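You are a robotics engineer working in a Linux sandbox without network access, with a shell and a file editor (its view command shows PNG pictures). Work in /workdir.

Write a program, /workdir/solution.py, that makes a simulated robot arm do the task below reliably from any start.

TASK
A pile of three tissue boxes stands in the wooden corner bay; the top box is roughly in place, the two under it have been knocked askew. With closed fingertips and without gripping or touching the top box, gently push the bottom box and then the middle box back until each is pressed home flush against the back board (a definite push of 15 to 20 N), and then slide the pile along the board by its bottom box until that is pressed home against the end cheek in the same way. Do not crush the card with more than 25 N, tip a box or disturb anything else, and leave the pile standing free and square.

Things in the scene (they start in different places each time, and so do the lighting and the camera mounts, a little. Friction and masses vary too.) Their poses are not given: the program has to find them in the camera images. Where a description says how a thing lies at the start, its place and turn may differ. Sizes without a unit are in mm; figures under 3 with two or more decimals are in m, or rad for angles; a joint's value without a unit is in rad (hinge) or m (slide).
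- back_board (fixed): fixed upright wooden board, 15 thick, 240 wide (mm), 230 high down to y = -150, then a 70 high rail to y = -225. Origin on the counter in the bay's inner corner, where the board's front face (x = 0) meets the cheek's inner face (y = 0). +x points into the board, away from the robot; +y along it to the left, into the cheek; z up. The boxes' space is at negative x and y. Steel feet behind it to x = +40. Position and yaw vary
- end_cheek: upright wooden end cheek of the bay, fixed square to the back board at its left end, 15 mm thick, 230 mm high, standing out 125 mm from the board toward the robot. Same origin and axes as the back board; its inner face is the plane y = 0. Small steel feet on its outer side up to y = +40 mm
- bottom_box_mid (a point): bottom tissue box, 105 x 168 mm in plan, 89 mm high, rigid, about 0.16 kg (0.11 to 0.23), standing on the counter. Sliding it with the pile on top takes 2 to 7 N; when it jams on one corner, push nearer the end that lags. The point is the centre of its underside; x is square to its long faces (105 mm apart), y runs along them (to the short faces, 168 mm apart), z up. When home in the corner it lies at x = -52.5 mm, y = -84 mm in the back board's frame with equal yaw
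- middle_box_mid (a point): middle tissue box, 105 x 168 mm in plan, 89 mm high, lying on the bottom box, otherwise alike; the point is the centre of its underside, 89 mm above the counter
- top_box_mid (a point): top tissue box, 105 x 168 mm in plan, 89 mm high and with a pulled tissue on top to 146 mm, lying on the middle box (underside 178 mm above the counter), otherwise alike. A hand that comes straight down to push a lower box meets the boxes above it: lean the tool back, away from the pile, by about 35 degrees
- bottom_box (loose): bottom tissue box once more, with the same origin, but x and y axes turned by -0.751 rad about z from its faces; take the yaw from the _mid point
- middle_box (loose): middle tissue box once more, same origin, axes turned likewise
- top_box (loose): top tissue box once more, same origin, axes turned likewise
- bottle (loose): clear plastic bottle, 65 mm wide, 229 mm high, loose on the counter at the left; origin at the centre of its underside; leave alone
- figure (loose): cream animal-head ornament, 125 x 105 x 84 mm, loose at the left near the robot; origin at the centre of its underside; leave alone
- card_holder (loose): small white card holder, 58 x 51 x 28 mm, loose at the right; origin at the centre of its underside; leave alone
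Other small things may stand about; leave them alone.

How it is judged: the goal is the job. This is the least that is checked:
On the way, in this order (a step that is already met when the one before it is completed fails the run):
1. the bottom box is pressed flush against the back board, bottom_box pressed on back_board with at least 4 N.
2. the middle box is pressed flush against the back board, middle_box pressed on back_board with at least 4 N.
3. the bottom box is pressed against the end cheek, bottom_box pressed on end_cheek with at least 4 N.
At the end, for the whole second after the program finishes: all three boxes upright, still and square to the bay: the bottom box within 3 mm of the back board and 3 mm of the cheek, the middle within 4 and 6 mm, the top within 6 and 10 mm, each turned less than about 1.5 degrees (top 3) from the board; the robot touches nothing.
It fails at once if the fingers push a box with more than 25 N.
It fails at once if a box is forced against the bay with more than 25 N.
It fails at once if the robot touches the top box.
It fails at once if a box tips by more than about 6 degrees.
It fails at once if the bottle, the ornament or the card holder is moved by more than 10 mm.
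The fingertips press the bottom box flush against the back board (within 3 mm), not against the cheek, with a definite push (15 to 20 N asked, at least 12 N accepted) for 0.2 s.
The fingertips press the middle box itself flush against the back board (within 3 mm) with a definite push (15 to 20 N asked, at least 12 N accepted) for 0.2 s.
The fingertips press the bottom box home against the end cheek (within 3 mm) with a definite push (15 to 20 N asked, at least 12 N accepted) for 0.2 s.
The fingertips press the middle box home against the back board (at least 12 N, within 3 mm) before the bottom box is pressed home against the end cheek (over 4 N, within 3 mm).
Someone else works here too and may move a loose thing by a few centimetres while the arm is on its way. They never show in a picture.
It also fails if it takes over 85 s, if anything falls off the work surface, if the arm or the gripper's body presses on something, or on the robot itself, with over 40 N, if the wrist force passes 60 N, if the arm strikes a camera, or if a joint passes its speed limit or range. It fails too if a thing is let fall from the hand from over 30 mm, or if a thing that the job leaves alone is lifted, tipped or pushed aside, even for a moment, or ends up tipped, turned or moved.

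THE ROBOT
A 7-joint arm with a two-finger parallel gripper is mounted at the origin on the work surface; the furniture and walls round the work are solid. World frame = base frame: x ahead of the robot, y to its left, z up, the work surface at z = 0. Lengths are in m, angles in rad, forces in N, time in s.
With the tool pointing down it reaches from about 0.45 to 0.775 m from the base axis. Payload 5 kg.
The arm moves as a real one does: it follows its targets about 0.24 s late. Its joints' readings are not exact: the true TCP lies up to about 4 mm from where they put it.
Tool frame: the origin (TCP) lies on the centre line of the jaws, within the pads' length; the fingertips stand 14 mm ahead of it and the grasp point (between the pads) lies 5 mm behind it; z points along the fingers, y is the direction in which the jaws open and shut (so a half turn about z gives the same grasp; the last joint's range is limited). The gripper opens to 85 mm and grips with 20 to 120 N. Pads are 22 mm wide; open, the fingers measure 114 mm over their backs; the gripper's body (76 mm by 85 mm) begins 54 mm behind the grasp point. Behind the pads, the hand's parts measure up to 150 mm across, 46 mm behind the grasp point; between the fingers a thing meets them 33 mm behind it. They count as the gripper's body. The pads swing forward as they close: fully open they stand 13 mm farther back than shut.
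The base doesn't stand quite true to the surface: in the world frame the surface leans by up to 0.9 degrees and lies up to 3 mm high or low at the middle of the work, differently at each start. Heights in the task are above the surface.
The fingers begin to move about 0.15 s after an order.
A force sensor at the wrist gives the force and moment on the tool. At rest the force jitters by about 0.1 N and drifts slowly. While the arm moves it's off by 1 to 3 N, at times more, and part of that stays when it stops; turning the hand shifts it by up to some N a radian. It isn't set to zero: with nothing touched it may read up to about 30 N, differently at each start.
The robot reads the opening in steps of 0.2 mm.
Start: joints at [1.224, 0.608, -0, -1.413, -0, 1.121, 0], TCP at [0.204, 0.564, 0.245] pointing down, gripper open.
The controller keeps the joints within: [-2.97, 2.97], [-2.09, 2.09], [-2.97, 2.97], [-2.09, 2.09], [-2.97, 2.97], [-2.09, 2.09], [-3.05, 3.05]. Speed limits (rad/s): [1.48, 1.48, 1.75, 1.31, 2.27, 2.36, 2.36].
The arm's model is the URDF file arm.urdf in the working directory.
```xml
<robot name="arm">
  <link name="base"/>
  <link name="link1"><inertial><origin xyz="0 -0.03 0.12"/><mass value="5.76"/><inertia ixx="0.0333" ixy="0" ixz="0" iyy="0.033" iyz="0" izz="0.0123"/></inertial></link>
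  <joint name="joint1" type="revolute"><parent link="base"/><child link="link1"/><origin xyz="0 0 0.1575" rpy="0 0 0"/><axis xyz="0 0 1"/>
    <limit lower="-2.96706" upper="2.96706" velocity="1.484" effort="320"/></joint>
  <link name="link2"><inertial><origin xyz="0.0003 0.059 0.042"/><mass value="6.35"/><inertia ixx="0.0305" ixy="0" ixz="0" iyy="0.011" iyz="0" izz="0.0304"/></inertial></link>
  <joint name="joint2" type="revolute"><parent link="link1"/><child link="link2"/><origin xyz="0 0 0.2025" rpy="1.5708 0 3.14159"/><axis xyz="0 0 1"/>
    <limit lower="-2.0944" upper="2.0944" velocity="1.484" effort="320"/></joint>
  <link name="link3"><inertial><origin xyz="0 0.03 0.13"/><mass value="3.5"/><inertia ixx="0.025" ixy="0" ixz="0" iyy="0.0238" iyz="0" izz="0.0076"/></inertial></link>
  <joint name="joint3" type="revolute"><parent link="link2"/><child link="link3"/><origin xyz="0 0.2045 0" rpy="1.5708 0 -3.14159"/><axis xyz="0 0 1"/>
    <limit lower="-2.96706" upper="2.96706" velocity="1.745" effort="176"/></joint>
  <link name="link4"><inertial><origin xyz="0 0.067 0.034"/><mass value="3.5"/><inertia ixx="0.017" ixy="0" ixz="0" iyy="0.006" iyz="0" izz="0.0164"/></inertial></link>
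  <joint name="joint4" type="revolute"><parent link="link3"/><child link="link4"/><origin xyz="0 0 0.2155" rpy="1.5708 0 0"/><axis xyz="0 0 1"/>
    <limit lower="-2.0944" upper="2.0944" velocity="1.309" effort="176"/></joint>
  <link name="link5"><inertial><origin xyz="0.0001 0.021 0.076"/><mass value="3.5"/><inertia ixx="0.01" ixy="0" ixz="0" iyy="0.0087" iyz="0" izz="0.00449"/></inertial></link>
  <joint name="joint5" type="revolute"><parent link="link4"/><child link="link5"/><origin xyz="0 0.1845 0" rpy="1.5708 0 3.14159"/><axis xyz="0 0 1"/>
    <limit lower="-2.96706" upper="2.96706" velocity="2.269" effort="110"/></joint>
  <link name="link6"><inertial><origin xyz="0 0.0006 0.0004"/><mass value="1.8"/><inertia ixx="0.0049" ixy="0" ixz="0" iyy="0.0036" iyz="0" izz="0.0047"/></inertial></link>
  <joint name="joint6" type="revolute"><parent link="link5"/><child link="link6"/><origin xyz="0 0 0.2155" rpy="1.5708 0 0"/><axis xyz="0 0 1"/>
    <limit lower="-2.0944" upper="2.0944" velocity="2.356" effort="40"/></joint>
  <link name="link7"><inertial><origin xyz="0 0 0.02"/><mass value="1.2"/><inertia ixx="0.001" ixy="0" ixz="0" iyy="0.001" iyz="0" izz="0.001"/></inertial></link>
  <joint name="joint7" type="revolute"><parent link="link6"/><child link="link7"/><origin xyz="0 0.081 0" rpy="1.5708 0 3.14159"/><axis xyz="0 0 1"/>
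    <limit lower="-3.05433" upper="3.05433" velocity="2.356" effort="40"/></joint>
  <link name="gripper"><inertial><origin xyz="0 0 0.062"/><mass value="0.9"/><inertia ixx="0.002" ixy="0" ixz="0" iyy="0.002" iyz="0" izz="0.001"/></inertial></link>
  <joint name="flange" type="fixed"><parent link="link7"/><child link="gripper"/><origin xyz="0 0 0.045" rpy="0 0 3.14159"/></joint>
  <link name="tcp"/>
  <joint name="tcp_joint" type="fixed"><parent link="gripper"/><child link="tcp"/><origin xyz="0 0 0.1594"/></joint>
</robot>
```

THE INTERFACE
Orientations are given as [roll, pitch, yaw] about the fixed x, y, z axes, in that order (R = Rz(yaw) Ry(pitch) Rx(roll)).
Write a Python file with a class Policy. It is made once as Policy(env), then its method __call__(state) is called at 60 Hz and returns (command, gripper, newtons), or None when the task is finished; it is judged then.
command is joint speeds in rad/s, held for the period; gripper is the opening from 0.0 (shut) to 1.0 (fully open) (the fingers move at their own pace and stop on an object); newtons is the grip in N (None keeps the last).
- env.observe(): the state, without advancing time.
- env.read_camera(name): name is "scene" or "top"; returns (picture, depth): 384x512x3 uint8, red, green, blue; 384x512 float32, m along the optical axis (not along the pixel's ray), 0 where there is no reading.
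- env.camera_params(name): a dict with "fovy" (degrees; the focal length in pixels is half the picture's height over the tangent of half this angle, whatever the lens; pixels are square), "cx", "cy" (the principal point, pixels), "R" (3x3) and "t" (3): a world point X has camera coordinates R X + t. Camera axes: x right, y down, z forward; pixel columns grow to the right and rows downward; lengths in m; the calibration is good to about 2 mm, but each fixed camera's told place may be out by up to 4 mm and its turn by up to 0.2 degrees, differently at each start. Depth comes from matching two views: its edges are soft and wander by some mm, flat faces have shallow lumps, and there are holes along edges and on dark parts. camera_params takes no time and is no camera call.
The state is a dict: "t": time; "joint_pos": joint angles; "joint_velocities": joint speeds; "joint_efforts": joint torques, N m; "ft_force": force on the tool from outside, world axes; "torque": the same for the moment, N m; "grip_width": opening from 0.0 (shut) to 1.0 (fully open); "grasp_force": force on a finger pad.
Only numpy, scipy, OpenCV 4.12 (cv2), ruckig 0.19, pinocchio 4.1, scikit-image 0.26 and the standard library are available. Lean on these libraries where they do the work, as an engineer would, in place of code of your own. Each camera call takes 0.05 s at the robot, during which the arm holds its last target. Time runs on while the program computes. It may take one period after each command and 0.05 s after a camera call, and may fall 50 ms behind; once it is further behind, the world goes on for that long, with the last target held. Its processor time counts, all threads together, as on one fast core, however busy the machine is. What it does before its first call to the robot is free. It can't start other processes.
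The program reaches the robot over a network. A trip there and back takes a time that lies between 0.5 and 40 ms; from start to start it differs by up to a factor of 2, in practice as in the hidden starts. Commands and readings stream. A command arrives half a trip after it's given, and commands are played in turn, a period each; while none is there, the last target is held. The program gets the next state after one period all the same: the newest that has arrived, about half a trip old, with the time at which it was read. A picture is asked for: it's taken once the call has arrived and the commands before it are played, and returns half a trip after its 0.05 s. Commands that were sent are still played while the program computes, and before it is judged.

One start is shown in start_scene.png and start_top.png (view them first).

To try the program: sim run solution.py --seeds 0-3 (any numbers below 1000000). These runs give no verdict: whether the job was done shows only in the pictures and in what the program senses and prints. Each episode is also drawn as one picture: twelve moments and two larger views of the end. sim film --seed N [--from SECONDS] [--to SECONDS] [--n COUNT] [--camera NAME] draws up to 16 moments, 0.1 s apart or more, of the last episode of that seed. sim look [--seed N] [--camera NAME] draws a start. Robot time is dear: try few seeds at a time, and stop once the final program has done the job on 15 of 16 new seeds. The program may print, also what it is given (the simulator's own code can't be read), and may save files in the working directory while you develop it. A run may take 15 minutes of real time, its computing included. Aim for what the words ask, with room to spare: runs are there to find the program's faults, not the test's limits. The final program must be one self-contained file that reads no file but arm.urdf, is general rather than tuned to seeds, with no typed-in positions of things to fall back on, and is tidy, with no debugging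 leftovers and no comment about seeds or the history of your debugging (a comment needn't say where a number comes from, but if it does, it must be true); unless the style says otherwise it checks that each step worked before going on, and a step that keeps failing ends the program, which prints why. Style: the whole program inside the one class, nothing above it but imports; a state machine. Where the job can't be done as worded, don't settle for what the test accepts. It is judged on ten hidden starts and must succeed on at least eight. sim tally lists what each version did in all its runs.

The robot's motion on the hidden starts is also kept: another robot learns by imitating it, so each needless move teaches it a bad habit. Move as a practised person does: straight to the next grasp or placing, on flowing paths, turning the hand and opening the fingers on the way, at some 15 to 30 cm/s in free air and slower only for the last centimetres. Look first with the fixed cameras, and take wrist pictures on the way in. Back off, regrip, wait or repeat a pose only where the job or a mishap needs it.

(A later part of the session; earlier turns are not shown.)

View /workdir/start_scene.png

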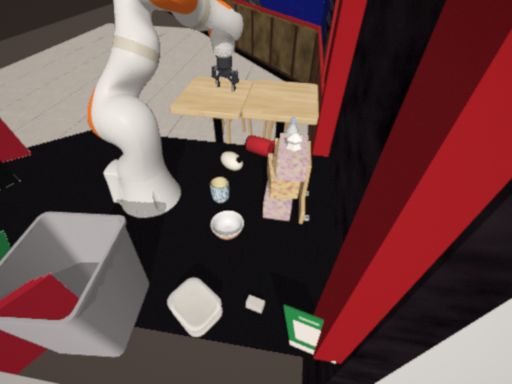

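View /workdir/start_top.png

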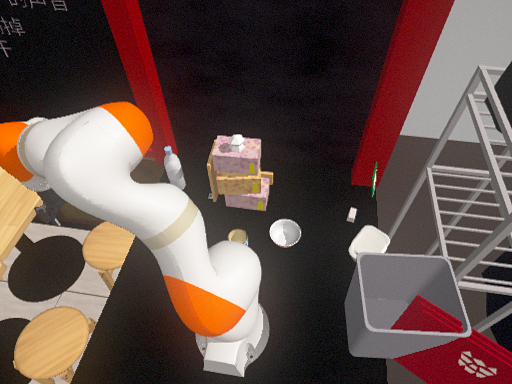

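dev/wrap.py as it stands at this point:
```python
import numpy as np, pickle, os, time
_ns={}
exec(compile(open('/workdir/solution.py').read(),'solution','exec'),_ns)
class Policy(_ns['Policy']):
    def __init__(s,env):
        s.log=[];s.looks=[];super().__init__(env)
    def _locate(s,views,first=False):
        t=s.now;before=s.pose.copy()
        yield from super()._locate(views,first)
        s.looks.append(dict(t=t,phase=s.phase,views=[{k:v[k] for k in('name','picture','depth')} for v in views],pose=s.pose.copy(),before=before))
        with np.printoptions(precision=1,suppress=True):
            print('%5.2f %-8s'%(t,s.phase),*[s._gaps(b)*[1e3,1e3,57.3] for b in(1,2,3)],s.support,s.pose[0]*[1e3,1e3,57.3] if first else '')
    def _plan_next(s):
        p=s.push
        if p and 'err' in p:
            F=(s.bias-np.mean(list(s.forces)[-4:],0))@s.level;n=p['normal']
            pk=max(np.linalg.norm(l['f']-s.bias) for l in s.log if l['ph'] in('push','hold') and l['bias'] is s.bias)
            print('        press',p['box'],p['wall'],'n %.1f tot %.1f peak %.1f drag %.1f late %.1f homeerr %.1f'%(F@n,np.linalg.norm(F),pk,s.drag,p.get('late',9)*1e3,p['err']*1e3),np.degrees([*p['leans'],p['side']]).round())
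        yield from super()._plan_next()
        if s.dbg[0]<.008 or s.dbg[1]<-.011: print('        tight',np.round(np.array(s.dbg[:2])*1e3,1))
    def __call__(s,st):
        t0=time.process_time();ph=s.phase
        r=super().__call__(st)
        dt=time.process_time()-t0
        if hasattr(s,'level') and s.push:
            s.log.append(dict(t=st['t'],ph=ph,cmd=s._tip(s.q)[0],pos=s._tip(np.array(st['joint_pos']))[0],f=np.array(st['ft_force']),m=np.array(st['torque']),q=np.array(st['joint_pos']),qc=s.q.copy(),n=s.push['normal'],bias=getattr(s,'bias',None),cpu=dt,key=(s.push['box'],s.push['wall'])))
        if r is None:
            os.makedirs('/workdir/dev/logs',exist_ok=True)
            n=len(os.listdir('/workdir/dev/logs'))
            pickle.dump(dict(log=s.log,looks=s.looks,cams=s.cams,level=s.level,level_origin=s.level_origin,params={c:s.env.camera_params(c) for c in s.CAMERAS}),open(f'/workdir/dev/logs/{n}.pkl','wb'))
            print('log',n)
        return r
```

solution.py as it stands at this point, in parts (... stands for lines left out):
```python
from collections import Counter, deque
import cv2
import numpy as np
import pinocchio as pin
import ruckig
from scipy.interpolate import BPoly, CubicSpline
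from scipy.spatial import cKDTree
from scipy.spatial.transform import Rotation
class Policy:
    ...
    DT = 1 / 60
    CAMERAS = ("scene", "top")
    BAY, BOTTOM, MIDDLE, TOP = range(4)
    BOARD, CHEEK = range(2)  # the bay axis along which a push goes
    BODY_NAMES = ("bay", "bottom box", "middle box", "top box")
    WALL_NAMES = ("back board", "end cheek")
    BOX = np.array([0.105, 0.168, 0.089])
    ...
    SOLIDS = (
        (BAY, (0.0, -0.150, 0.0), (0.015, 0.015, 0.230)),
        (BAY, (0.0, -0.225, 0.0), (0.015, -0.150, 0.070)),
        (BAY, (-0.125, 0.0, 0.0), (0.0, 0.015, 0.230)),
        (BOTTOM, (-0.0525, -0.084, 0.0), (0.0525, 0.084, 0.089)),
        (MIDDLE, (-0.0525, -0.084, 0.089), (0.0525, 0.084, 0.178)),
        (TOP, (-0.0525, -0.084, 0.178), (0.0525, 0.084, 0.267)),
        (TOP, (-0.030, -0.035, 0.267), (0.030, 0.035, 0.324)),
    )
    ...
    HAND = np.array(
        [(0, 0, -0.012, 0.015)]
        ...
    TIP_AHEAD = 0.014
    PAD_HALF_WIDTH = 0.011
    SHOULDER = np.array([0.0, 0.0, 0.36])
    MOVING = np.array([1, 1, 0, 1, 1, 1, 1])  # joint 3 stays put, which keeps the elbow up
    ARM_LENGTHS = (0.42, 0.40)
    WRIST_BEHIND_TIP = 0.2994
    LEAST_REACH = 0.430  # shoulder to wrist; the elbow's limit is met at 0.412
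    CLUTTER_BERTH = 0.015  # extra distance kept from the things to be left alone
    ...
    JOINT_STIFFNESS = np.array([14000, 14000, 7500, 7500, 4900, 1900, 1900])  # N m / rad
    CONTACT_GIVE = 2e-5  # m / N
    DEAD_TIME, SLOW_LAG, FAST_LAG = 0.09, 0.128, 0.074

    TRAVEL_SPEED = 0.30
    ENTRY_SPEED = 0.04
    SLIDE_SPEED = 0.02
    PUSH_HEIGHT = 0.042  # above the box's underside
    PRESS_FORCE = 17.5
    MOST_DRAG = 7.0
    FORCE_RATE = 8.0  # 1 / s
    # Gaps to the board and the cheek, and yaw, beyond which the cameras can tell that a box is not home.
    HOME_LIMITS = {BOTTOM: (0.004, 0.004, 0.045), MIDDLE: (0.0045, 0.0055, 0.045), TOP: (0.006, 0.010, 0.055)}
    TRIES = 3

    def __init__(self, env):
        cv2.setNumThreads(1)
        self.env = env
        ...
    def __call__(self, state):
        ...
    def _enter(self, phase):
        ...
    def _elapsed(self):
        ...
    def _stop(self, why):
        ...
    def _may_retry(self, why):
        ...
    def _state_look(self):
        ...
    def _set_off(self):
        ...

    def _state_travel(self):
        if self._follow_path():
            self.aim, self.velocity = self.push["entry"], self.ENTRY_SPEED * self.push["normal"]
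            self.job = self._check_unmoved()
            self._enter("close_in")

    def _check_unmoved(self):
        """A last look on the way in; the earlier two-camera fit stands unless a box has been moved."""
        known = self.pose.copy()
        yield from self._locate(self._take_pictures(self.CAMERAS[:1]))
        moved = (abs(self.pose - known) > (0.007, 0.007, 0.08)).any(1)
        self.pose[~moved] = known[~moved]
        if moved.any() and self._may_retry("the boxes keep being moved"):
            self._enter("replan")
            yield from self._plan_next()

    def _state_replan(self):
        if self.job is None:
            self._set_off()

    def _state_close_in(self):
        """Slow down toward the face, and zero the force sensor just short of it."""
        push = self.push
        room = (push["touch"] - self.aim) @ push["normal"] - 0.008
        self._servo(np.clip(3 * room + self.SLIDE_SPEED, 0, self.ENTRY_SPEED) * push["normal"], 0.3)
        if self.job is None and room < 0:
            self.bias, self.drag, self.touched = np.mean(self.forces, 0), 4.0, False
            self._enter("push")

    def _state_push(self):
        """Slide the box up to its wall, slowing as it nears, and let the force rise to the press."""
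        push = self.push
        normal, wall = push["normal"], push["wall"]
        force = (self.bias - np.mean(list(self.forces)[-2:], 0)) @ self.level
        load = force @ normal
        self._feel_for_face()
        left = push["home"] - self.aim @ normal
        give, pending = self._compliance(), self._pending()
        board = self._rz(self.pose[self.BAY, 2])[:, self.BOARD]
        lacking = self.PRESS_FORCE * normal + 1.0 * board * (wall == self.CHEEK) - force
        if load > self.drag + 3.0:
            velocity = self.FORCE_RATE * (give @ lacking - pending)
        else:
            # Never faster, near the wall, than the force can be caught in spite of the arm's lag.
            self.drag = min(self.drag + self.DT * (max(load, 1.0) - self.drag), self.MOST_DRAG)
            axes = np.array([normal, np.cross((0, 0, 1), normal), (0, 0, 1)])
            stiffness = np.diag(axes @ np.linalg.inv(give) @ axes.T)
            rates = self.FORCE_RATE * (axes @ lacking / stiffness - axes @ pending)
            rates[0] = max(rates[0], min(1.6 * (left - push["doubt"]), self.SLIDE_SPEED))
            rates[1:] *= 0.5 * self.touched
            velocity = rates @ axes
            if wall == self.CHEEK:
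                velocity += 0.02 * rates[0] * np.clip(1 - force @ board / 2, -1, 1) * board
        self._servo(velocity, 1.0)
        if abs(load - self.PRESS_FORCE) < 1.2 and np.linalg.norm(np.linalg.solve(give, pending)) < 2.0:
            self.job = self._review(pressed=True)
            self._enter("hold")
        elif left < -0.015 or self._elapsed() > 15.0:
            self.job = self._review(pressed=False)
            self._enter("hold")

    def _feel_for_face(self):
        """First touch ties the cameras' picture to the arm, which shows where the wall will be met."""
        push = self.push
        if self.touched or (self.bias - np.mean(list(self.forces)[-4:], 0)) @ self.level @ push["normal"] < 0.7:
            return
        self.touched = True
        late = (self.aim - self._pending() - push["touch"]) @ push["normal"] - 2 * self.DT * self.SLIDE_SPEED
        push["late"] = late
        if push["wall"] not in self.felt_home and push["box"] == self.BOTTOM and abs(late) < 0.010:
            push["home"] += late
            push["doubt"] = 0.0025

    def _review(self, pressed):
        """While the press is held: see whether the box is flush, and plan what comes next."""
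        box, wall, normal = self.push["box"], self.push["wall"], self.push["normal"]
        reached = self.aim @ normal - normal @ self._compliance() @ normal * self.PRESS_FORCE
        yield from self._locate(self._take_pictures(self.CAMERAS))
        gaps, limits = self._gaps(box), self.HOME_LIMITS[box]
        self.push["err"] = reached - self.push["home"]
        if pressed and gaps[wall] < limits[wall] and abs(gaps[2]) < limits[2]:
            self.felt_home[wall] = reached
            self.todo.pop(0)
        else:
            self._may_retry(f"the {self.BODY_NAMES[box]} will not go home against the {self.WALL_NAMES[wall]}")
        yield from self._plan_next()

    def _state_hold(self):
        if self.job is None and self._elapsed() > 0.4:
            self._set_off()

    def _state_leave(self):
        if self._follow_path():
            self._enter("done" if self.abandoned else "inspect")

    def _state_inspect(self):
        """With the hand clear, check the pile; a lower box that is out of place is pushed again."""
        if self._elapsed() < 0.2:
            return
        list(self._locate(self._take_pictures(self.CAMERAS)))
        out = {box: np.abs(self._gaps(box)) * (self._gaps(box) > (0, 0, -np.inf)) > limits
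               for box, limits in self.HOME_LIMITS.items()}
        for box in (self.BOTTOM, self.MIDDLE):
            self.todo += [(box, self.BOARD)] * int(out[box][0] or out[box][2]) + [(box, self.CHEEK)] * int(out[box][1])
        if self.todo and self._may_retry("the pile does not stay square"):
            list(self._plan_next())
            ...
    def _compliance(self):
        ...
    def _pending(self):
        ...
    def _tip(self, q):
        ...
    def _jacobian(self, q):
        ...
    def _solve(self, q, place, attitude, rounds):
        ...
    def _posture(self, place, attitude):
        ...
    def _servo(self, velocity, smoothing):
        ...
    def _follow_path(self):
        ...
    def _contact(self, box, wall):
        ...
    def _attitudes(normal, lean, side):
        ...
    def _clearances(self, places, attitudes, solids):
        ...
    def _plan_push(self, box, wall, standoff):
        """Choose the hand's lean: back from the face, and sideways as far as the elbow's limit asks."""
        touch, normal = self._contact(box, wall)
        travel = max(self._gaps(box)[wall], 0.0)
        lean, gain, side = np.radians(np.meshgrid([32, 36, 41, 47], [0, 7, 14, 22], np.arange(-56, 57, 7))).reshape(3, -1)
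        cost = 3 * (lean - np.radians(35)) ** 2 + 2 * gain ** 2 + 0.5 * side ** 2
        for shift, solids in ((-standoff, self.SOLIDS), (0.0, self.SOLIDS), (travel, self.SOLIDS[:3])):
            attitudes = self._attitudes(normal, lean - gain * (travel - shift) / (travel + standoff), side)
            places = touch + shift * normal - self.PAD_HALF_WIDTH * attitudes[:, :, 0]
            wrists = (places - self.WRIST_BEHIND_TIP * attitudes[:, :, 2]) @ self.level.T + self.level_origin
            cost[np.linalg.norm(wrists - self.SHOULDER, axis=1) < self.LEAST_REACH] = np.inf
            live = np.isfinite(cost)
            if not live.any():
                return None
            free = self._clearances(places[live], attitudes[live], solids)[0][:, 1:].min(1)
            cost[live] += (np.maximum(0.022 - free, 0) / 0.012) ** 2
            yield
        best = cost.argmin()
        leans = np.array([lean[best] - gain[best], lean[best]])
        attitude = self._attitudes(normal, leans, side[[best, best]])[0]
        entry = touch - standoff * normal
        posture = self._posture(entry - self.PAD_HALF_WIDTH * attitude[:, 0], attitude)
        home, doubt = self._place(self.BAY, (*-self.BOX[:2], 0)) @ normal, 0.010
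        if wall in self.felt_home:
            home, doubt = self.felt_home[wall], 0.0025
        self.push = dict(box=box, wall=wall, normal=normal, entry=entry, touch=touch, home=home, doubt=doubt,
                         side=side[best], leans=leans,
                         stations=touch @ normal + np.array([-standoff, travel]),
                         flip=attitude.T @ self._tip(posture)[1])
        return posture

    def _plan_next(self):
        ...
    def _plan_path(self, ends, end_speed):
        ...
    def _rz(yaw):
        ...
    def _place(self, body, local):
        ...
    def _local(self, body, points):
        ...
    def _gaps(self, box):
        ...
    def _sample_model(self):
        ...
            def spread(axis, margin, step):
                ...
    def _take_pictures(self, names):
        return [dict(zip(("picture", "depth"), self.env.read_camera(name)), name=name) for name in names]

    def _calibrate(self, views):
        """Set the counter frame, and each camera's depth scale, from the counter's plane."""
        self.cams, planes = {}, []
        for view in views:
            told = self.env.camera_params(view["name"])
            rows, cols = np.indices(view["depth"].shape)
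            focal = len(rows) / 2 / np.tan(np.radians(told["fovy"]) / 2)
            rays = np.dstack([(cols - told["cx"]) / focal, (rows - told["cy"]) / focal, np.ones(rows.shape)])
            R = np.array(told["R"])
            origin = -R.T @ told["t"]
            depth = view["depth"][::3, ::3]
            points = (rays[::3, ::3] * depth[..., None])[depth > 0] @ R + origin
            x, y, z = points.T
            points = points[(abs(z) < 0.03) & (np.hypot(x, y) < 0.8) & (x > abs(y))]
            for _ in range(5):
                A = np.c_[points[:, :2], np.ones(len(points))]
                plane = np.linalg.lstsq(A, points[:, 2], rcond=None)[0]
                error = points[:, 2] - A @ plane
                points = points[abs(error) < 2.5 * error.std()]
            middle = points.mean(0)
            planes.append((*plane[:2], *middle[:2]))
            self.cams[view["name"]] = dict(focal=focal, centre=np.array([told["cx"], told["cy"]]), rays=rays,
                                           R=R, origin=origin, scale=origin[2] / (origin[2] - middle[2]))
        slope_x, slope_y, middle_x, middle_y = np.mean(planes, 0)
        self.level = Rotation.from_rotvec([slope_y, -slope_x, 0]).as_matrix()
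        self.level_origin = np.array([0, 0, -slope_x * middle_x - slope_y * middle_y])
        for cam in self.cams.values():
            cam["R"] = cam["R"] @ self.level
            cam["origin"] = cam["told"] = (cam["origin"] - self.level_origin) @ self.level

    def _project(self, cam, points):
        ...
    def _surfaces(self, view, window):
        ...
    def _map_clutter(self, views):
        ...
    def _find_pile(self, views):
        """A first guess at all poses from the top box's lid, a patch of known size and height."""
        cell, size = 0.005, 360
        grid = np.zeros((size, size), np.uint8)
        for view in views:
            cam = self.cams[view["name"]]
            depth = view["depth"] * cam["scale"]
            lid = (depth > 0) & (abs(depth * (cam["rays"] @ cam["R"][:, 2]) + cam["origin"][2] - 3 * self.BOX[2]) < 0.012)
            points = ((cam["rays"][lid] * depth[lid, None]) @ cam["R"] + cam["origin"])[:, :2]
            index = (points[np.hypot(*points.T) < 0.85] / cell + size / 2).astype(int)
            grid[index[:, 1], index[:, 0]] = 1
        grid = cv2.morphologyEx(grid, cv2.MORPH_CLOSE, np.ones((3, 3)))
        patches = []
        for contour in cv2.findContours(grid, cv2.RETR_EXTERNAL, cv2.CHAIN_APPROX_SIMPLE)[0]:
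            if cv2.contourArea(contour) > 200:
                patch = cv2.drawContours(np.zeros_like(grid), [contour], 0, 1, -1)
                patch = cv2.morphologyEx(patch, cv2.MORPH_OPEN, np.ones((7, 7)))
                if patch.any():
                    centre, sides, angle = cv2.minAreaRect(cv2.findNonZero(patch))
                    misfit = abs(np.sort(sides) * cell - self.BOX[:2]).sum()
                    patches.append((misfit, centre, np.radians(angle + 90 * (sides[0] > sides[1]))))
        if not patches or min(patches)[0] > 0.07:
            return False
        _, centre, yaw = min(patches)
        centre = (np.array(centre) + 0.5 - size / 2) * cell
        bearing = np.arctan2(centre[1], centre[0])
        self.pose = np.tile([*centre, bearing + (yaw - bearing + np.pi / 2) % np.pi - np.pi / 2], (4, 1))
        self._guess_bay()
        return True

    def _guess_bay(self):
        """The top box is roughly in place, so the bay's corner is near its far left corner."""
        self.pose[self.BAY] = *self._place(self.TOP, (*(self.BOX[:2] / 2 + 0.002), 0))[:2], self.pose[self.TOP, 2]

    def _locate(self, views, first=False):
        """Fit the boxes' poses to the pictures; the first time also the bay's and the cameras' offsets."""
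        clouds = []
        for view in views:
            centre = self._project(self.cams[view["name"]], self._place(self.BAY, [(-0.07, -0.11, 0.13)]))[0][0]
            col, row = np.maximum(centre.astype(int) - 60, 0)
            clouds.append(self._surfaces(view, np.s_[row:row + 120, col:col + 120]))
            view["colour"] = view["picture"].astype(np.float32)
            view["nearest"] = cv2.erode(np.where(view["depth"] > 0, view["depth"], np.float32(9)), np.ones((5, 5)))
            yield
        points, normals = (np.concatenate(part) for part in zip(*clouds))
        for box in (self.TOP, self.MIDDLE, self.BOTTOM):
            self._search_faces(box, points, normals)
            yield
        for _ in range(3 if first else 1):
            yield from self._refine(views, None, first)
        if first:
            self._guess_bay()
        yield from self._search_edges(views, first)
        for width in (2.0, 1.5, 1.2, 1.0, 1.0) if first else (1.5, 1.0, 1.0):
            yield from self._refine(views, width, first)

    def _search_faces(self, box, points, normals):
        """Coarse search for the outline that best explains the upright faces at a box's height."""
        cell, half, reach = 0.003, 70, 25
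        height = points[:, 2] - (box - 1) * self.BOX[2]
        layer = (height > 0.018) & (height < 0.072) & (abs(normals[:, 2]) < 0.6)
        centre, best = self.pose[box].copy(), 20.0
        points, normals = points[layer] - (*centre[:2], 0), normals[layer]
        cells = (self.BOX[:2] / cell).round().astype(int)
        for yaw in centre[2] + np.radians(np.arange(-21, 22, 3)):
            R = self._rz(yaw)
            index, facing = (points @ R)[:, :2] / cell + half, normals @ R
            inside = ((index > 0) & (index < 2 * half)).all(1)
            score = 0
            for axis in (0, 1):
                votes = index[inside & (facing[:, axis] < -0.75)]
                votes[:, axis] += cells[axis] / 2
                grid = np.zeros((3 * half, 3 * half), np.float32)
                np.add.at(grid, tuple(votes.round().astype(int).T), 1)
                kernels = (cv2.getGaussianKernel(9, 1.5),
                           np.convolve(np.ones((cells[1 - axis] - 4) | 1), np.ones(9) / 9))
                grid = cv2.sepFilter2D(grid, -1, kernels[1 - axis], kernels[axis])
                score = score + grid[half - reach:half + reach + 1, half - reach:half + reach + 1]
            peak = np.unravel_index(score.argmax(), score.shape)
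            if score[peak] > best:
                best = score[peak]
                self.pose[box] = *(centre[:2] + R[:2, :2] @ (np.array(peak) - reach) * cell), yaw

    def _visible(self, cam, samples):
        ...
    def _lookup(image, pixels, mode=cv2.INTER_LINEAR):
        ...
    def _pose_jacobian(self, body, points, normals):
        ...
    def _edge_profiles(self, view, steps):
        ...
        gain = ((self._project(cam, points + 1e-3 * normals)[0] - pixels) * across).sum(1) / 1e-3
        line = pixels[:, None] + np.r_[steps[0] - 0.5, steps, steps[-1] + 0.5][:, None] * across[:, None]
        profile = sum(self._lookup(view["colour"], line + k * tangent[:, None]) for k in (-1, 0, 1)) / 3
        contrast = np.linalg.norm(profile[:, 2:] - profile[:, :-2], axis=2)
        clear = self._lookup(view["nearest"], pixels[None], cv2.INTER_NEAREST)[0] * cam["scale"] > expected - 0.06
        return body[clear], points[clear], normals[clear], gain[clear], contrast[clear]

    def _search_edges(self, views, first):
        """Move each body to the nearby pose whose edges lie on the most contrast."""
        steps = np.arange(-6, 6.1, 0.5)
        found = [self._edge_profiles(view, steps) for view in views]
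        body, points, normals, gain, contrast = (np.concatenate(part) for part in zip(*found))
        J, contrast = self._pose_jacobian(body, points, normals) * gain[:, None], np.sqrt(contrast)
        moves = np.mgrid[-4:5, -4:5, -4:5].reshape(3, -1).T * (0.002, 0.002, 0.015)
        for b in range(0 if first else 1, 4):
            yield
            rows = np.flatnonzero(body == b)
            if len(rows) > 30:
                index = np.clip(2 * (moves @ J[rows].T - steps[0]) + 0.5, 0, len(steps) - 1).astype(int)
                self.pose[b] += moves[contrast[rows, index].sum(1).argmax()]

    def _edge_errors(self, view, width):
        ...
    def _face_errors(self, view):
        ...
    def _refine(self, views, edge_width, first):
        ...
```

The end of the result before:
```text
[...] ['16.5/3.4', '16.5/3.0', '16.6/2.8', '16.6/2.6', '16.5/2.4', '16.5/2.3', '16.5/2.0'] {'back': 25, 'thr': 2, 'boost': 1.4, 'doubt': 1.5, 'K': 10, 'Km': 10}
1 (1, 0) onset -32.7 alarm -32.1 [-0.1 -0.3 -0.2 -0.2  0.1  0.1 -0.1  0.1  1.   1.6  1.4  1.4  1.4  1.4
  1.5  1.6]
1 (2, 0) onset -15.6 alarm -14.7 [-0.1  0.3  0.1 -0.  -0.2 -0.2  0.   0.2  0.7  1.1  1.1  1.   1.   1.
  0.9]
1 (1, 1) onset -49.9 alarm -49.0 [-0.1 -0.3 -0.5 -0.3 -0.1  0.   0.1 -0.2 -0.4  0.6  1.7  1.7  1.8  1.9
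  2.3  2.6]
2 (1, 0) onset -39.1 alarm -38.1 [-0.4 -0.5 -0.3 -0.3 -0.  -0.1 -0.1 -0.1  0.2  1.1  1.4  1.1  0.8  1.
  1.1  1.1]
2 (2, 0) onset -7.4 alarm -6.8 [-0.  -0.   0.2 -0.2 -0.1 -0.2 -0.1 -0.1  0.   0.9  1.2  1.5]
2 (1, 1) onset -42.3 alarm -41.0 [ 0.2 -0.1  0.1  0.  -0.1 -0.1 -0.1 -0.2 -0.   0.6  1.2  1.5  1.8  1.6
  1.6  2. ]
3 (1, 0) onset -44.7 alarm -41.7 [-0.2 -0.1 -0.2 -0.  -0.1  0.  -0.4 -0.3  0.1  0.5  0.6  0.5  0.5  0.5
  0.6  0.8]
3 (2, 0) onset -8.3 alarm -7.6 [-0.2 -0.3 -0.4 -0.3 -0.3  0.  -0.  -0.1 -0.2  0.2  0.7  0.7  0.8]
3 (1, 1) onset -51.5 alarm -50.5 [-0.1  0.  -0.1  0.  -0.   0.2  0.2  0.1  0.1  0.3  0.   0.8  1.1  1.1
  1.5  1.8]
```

```bash
cd /workdir; python3 - <<'E'
s=open('solution.py').read()
def rep(a,b):
    global s
    assert s.count(a)==1,(s.count(a),a)
    s=s.replace(a,b)
a=s.index('    def _check_unmoved(');b=s.index('    def _state_replan(')
s=s[:a]+'''    def _check_unmoved(self):
        """A last look on the way in; the earlier two-camera fit stands unless a box has been moved."""
        def end_faces():
            return np.array([self._place(body, (0, -self.BOX[1] / 2, 0)) for body in range(4)])

        known, faces = self.pose.copy(), end_faces()
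        yield from self._locate(self._take_pictures(self.CAMERAS[:1]))
        moved = (np.linalg.norm(end_faces() - faces, axis=1) > 0.009) | (abs(self.pose - known)[:, 2] > 0.16)
        if moved.any():
            self._enter("replan")
            self._may_retry("the boxes keep being moved")
            yield from self._locate(self._take_pictures(self.CAMERAS))
            yield from self._plan_next()
        else:
            self.pose = known

'''+s[b:]
a=s.index('    def _state_close_in(');b=s.index('    def _state_hold(')
s=s[:a]+'''    def _state_close_in(self):
        """Slow down toward the face, and zero the force sensor just short of it."""
        push = self.push
        room = (push["touch"] - self.aim) @ push["normal"] - 0.008
        self._servo(np.clip(3 * room + self.SLIDE_SPEED, 0, self.ENTRY_SPEED) * push["normal"], 0.3)
        if self.job is None and room < 0:
            self.bias, self.drag = np.mean(self.forces, 0), 1.0
            self.touched, self.evidence = False, 0.0
            self._enter("push")

    def _state_push(self):
        """Slide the box up to its wall, slowing as it nears, and let the force rise to the press."""
        push = self.push
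        normal, along_board = push["normal"], push["wall"] == self.CHEEK
        force = (self.bias - (self.forces[-1] + self.forces[-2]) / 2) @ self.level
        load = force @ normal
        give, pending = self._compliance(), self._pending()
        if not self.touched:
            self._feel_for_face(load, (self.aim - pending) @ normal)
        left = push["home"] - self.aim @ normal
        free_run = left - push["doubt"]
        board = self._rz(self.pose[self.BAY, 2])[:, self.BOARD]
        lacking = self.PRESS_FORCE * normal + self.HUG_FORCE * board * along_board - force
        self.drag = np.clip(self.drag + self.DT * (load - self.drag), 1.0, self.MOST_DRAG)
        if load > 2.0 + (self.drag if free_run < 0.006 else self.MOST_DRAG):
            # Order the deflection that gives the press, less what the lagging arm has still to do.
            shortfall = give @ lacking - pending
            velocity = shortfall * (self.FORCE_RATE if shortfall @ normal > 0 else self.RELIEF_RATE)
        else:
            # Near the wall, go no faster than the force can be caught; sideways, yield to the box.
            axes = np.array([normal, np.cross((0, 0, 1), normal), (0, 0, 1)])
            stiffness = np.diag(axes @ np.linalg.inv(give) @ axes.T)
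            rates = self.FORCE_RATE * ((1.4, 1, 1) * (axes @ lacking) / stiffness - axes @ pending)
            rates[0] = max(rates[0], min(1.6 * free_run, self.SLIDE_SPEED))
            rates[1:] *= 0.5 * self.touched
            velocity = rates @ axes + along_board * 0.02 * rates[0] * np.clip(1 - force @ board / 2, -1, 1) * board
        self._servo(velocity, 1.0)
        pressed = abs(load - self.PRESS_FORCE) < 1.2 and np.linalg.norm(np.linalg.solve(give, pending)) < 2.0
        if pressed or left < -0.015 or self._elapsed() > 15.0:
            self.job = self._review(pressed)
            self._enter("hold")

    def _feel_for_face(self, load, station):
        """Find the first touch by a running sum; it ties the pictures to the arm and so places the wall."""
        push = self.push
        if self.evidence == 0:
            self.onset = station
        self.evidence = max(0.0, self.evidence + load - 0.3)
        self.touched = self.evidence > 2.0
        late = self.onset - push["touch"] @ push["normal"]
        push["late"] = late
        if self.touched and push["wall"] not in self.felt_home and abs(late) < 0.010:
            push["home"] += late
            push["doubt"] = 0.0005 + (station - self.onset) + 0.5 * max(late, 0)

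    def _review(self, pressed):
        """While the press is held: see whether the box is flush, and plan what comes next."""
        box, wall, normal = self.push["box"], self.push["wall"], self.push["normal"]
        reached = self.aim @ normal - normal @ self._compliance() @ normal * self.PRESS_FORCE
        self._expect_pushed(box, wall, max(self.push["home"] - reached - 0.004, 0))
        yield from self._locate(self._take_pictures(self.CAMERAS))
        gaps, limits = self._gaps(box), self.HOME_LIMITS[box]
        self.push["err"] = reached - self.push["home"]
        if pressed and gaps[wall] < limits[wall] and abs(gaps[2]) < limits[2]:
            self.felt_home[wall] = reached
            self.todo.pop(0)
        else:
            self._may_retry(f"the {self.BODY_NAMES[box]} will not go home against the {self.WALL_NAMES[wall]}")
        yield from self._plan_next()

    def _expect_pushed(self, box, wall, short):
        """Where a push should have left the boxes: those above ride along until they meet the wall."""
        travel = self._gaps(box)[wall] - short
        for rider in range(box, self.TOP + 1):
            gap = self._gaps(rider)[wall]
            travel = min(travel, gap)
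            self.pose[rider, :2] += travel * self.push["normal"][:2]
            if gap - travel < 0.002:
                self.pose[rider, 2] = self.pose[self.BAY, 2]

'''+s[b:]
rep("    FORCE_RATE = 8.0  # 1 / s\n","    HUG_FORCE = 1.0  # toward the board while sliding along it\n    FORCE_RATE, RELIEF_RATE = 8.0, 25.0  # 1 / s\n")
rep("home, doubt = self.felt_home[wall], 0.0025","home, doubt = self.felt_home[wall], 0.0015")
rep('''            view["colour"] = view["picture"].astype(np.float32)
            view["nearest"] = cv2.erode(np.where(view["depth"] > 0, view["depth"], np.float32(9)), np.ones((5, 5)))
''','')
rep('''        for view in views:
            centre = self._project(''','''        for view in views:
            self._prepare(view)
            centre = self._project(''')
rep('''    def _locate(self''','''    def _prepare(self, view):
        """Blank out the hand, and note for each pixel the nearest depth round it."""
        cam = self.cams[view["name"]]
        place, attitude = self._tip(view["joints"])
        pixels, depths = self._project(cam, place + self.HAND[:, :3] @ attitude.T)
        hand = np.zeros(view["depth"].shape, np.uint8)
        for pixel, radius in zip(pixels, (self.HAND[:, 3] + 0.004) * cam["focal"] / depths):
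            cv2.circle(hand, pixel.round().astype(int).tolist(), round(radius), 1, -1)
        nearest = np.where(view["depth"] > 0, view["depth"], np.float32(9))
        view["nearest"] = cv2.erode(nearest, np.ones((5, 5))) * (1 - hand)
        view["depth"] = view["depth"] * (1 - hand)
        view["colour"] = view["picture"].astype(np.float32)

    def _plausibility(self, poses, expected):
        """Weights for candidate poses of a box: none if sunk into the bay, a little more if as expected."""
        if expected is None:
            return 1.0
        centres = self._local(self.BAY, poses * (1, 1, 0))[..., :2]
        gaps = -centres - self.BOX[:2] / 2 - 0.05 * abs(poses[..., 2:] - self.pose[self.BAY, 2])
        surprise = (((poses - expected) / (0.005, 0.005, 0.05)) ** 2).sum(-1)
        return (gaps.min(-1) > -0.005) * (1 + 0.15 * np.exp(-surprise / 2))

    def _locate(self''')
rep('''name=name) for name in names]''','''name=name, joints=self.measured)
                for name in names]''')
rep("        clouds = []\n","        clouds = []\n        expected = [None] * 4 if first else self.pose.copy()\n")
rep("self._search_faces(box, points, normals)","self._search_faces(box, points, normals, expected[box])")
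rep("""        for _ in range(3 if first else 1):
            yield from self._refine(views, None, first)
        if first:
            self._guess_bay()
        yield from self._search_edges(views, first)
""","""        if first:
            for _ in range(3):
                yield from self._refine(views, None, first)
            self._guess_bay()
        yield from self._search_edges(views, range(0 if first else 1, 4), expected)
""")
rep("def _search_faces(self, box, points, normals):","def _search_faces(self, box, points, normals, expected):")
rep("""            peak = np.unravel_index(score.argmax(), score.shape)
            if score[peak] > best:
                best = score[peak]
                self.pose[box] = *(centre[:2] + R[:2, :2] @ (np.array(peak) - reach) * cell), yaw
""","""            poses = shifts @ R.T + (*centre[:2], yaw)
            score = score.ravel() * self._plausibility(poses, expected)
            if score.max() > best:
                best, self.pose[box] = score.max(), poses[score.argmax()]
""")
rep("        for yaw in centre[2] +","        shifts = np.mgrid[-reach:reach + 1, -reach:reach + 1, :1].reshape(3, -1).T * cell\n        for yaw in centre[2] +")
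rep("def _search_edges(self, views, first):","def _search_edges(self, views, bodies, expected):")
rep("for b in range(0 if first else 1, 4):","for b in bodies:")
rep("self.pose[b] += moves[contrast[rows, index].sum(1).argmax()]","""poses = self.pose[b] + moves
                self.pose[b] = poses[(contrast[rows, index].sum(1) * self._plausibility(poses, expected[b])).argmax()]""")
rep("centre, best = self.pose[box].copy(), 20.0","centre, best = self.pose[box].copy(), 25.0")
open('solution.py','w').write(s)
s=open('dev/wrap.py').read()
s=s.replace("""        r=super().__call__(st)
""","""        try: r=super().__call__(st)
        except Exception:
            import traceback;print(traceback.format_exc());r=None
""").replace("views=[{k:v[k] for k in('name','picture','depth')} for v in views]","views=raw").replace("t=s.now;","raw=[dict(v) for v in views];t=s.now;")
s=s.replace("dict(log=s.log,","dict(log=s.log,clutter=s.clutter.data,")
open('dev/wrap.py','w').write(s)
E
sim run dev/wrap.py --seeds 1,3,4,5 | grep -v drawn; ls dev/logs
```

```text
seed 1: ran (29.34 s, 0.72 s of it while the program computed)
  peaks (forces smoothed over 0.04 s; joint_speed as a share of its limit): {'wrist_N': 17.29, 'joint_speed': 0.53}
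  printed:
     0.00 look     [38.9 56.2 -1.6] [30.5 20.4  0.8] [ 2.9  1.8 -0.8] [168 120 135 105] [653.2 263.7   2.7]
     3.57 close_in [38.6 56.9 -1.6] [30.4 20.   1.1] [ 0.6  2.  -0.3] [82 52 61 78] 
     9.75 hold     [ 0.5 55.5 -0.8] [ 2.5 18.2  2.3] [0.3 2.2 0.1] [105 105  94 146] 
            press 1 0 n 16.8 tot 16.9 peak 17.0 drag 6.7 late 2.8 homeerr -0.9 [29. 36. 42.]
    11.69 close_in [ 1.1 54.8 -0.5] [ 1.9 17.2  0.9] [-0.2  2.6  0. ] [110  60  40  80] 
    15.89 hold     [ 1.  55.1 -0.4] [ 1.4 20.  -0.2] [0.5 3.9 0.1] [ 86 114  88 135] 
            press 2 0 n 17.1 tot 17.1 peak 17.3 drag 6.6 late 3.0 homeerr 0.8 [34. 41. 28.]
    19.64 close_in [ 0.3 55.  -0.4] [ 0.3 19.4 -0.6] [-0.2  4.1 -0.1] [106  22  40  78] 
    25.84 hold     [ 1.5 -0.3  1.1] [ 1.4 -1.4  1.8] [ 0.3 -1.   0. ] [161  39  48 122] 
            press 1 1 n 17.1 tot 17.2 peak 17.2 drag 7.0 late 3.2 homeerr 0.7 [41. 41. 21.]
            tight [ 6.5 -5.3]
    27.65 inspect  [ 1.6 -0.9  1.2] [ 1.2 -1.4  2. ] [ 0.3 -1.  -0.1] [161  43  46 134] 
    log 5
seed 3: ran (30.78 s, 0.58 s of it while the program computed)
  peaks (forces smoothed over 0.04 s; joint_speed as a share of its limit): {'wrist_N': 17.24, 'joint_speed': 0.5}
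  printed:
     0.00 look     [41.4 55.8 -6.8] [27.  19.4  1.6] [1.7 2.7 0.8] [169 141 140 161] [632.4 155.1  -4.3]
     3.72 close_in [40.8 56.  -6.9] [27.5 19.   2.5] [1.8 3.3 1.1] [84 57 55 61] 
    10.85 hold     [ 1.8 49.   1.5] [ 6.  14.7  5.6] [1.2 0.3 0.5] [ 99  83  76 169] 
            press 1 0 n 17.1 tot 17.1 peak 17.1 drag 7.0 late 0.8 homeerr 1.0 [18. 32. 49.]
    12.81 close_in [ 1.7 49.2  1.2] [ 5.9 14.3  5.3] [2.  1.  0.9] [75 52 36 72] 
    17.03 hold     [ 0.6 49.1  0.6] [ 1.2 18.7  0.4] [1.1 3.9 0.5] [112 115 108 150] 
            press 2 0 n 17.1 tot 17.1 peak 17.1 drag 6.5 late 3.6 homeerr 0.2 [34. 41. 49.]
            tight [ 14.5 -12.4]
    20.82 close_in [ 1.5 49.3  1.1] [ 0.7 18.6  0.1] [1.5 4.5 0.4] [80 30 37 70] 
    27.44 hold     [ 1.2 -0.6  0.6] [ 0.9 -0.6  0.1] [ 1.4 -1.   0.3] [139  29  33 108] 
            press 1 1 n 16.9 tot 17.0 peak 17.2 drag 7.0 late 6.5 homeerr 1.8 [41. 41. 21.]
            tight [ 2.5 -4.3]
    29.25 inspect  [ 1.2 -0.5  0.6] [ 0.9 -1.2  0.2] [ 1.1 -0.7  0.2] [142  36  42 114] 
    log 4
seed 4: ran (31.35 s, 0.46 s of it while the program computed)
  peaks (forces smoothed over 0.04 s; joint_speed as a share of its limit): {'wrist_N': 17.3, 'joint_speed': 0.55}
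  printed:
     0.00 look     [33.9 56.4 -7.2] [25.1 14.9 -1. ] [1.4 1.4 0.3] [179 157 125 179] [665.6 222.9 -12.9]
     3.48 close_in [33.7 56.3 -7.2] [26.9 15.1  0.1] [1.5 1.4 0.4] [100  59  41  73] 
    10.61 hold     [ 1.1 49.8  0.2] [ 6.4 10.   4. ] [ 0.3 -1.3 -0. ] [117  99  97 157] 
            press 1 0 n 17.3 tot 17.3 peak 17.3 drag 7.0 late 5.5 homeerr -0.1 [41. 41. 42.]
            tight [ 5.1 -4.6]
    12.56 close_in [ 1.8 49.5  0.3] [6.3 9.1 4.8] [ 0.9 -1.8  0.2] [85 46 42 80] 
    17.04 hold     [ 1.3 49.9  0.4] [ 0.5 13.7 -0.4] [0.4 1.8 0. ] [101 113 103 158] 
            press 2 0 n 17.2 tot 17.3 peak 17.4 drag 6.9 late 7.2 homeerr 0.5 [40. 47. 14.]
            tight [ 6.7 -4.8]
    20.96 close_in [ 2.7 49.8  1.2] [ 1.4 13.9  0.5] [ 0.7  1.9 -0.1] [85 27 40 83] 
    27.86 hold     [ 1.1 -2.3 -1.3] [ 0.6 -2.4 -0.7] [ 0.4 -2.  -0.3] [151  26  44 115] 
            press 1 1 n 17.2 tot 17.3 peak 17.4 drag 7.0 late 5.5 homeerr 2.0 [41. 41. 21.]
            tight [ 5.3 -4.6]
    29.77 inspect  [ 0.9 -3.2 -0.6] [ 0.7 -2.1 -0.7] [ 0.5 -1.7 -0.4] [155  32  54 123] 
    log 7
seed 5: ran (30.5 s, 0.42 s of it while the program computed)
  peaks (forces smoothed over 0.04 s; joint_speed as a share of its limit): {'wrist_N': 17.54, 'joint_speed': 0.53}
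  printed:
     0.00 look     [41.5 56.3 -9.8] [37.9  9.9 -4.8] [1.7 0.2 0.5] [160 155 130 167] [656.7 180.8  -9.5]
     3.62 close_in [40.8 56.8 -9.9] [38.7  9.1 -4.3] [ 1.8 -0.6  0.5] [95 74 57 63] 
    10.52 hold     [ 1.2 47.3  1. ] [6.2 2.1 3.7] [ 0.7 -1.8 -0.2] [101  83  68 150] 
            press 1 0 n 17.1 tot 17.1 peak 17.2 drag 7.0 late 0.8 homeerr 0.8 [32. 32. 49.]
    12.40 close_in [ 1.8 47.4  1.2] [7.9 0.2 5.5] [ 1.1 -2.3  0.1] [81 48 30 67] 
    16.62 hold     [ 0.6 47.4  0.4] [0.8 4.7 0.1] [1.1 0.9 0. ] [ 99 122  96 155] 
            press 2 0 n 17.2 tot 17.2 peak 17.3 drag 6.3 late 3.5 homeerr 0.3 [40. 47. 35.]
    20.39 close_in [ 2.5 48.   1.4] [1.7 3.3 0.5] [ 1.2  0.7 -0. ] [74 29 35 69] 
    27.09 hold     [-0.2 -1.4  0.9] [ 0.7 -2.9 -0.6] [ 1.1 -1.6  0.1] [128  22  43 120] 
            press 1 1 n 17.1 tot 17.2 peak 17.2 drag 7.0 late 6.5 homeerr 2.1 [41. 41. 21.]
            tight [ 2.9 -4.4]
    28.92 inspect  [ 0.3 -1.   0.7] [ 1.1 -2.  -0.2] [ 1.3 -1.4  0.1] [126  26  59 121] 
    log 6
4 run
0.pkl
1.pkl
2.pkl
3.pkl
4.pkl
5.pkl
6.pkl
7.pkl
```

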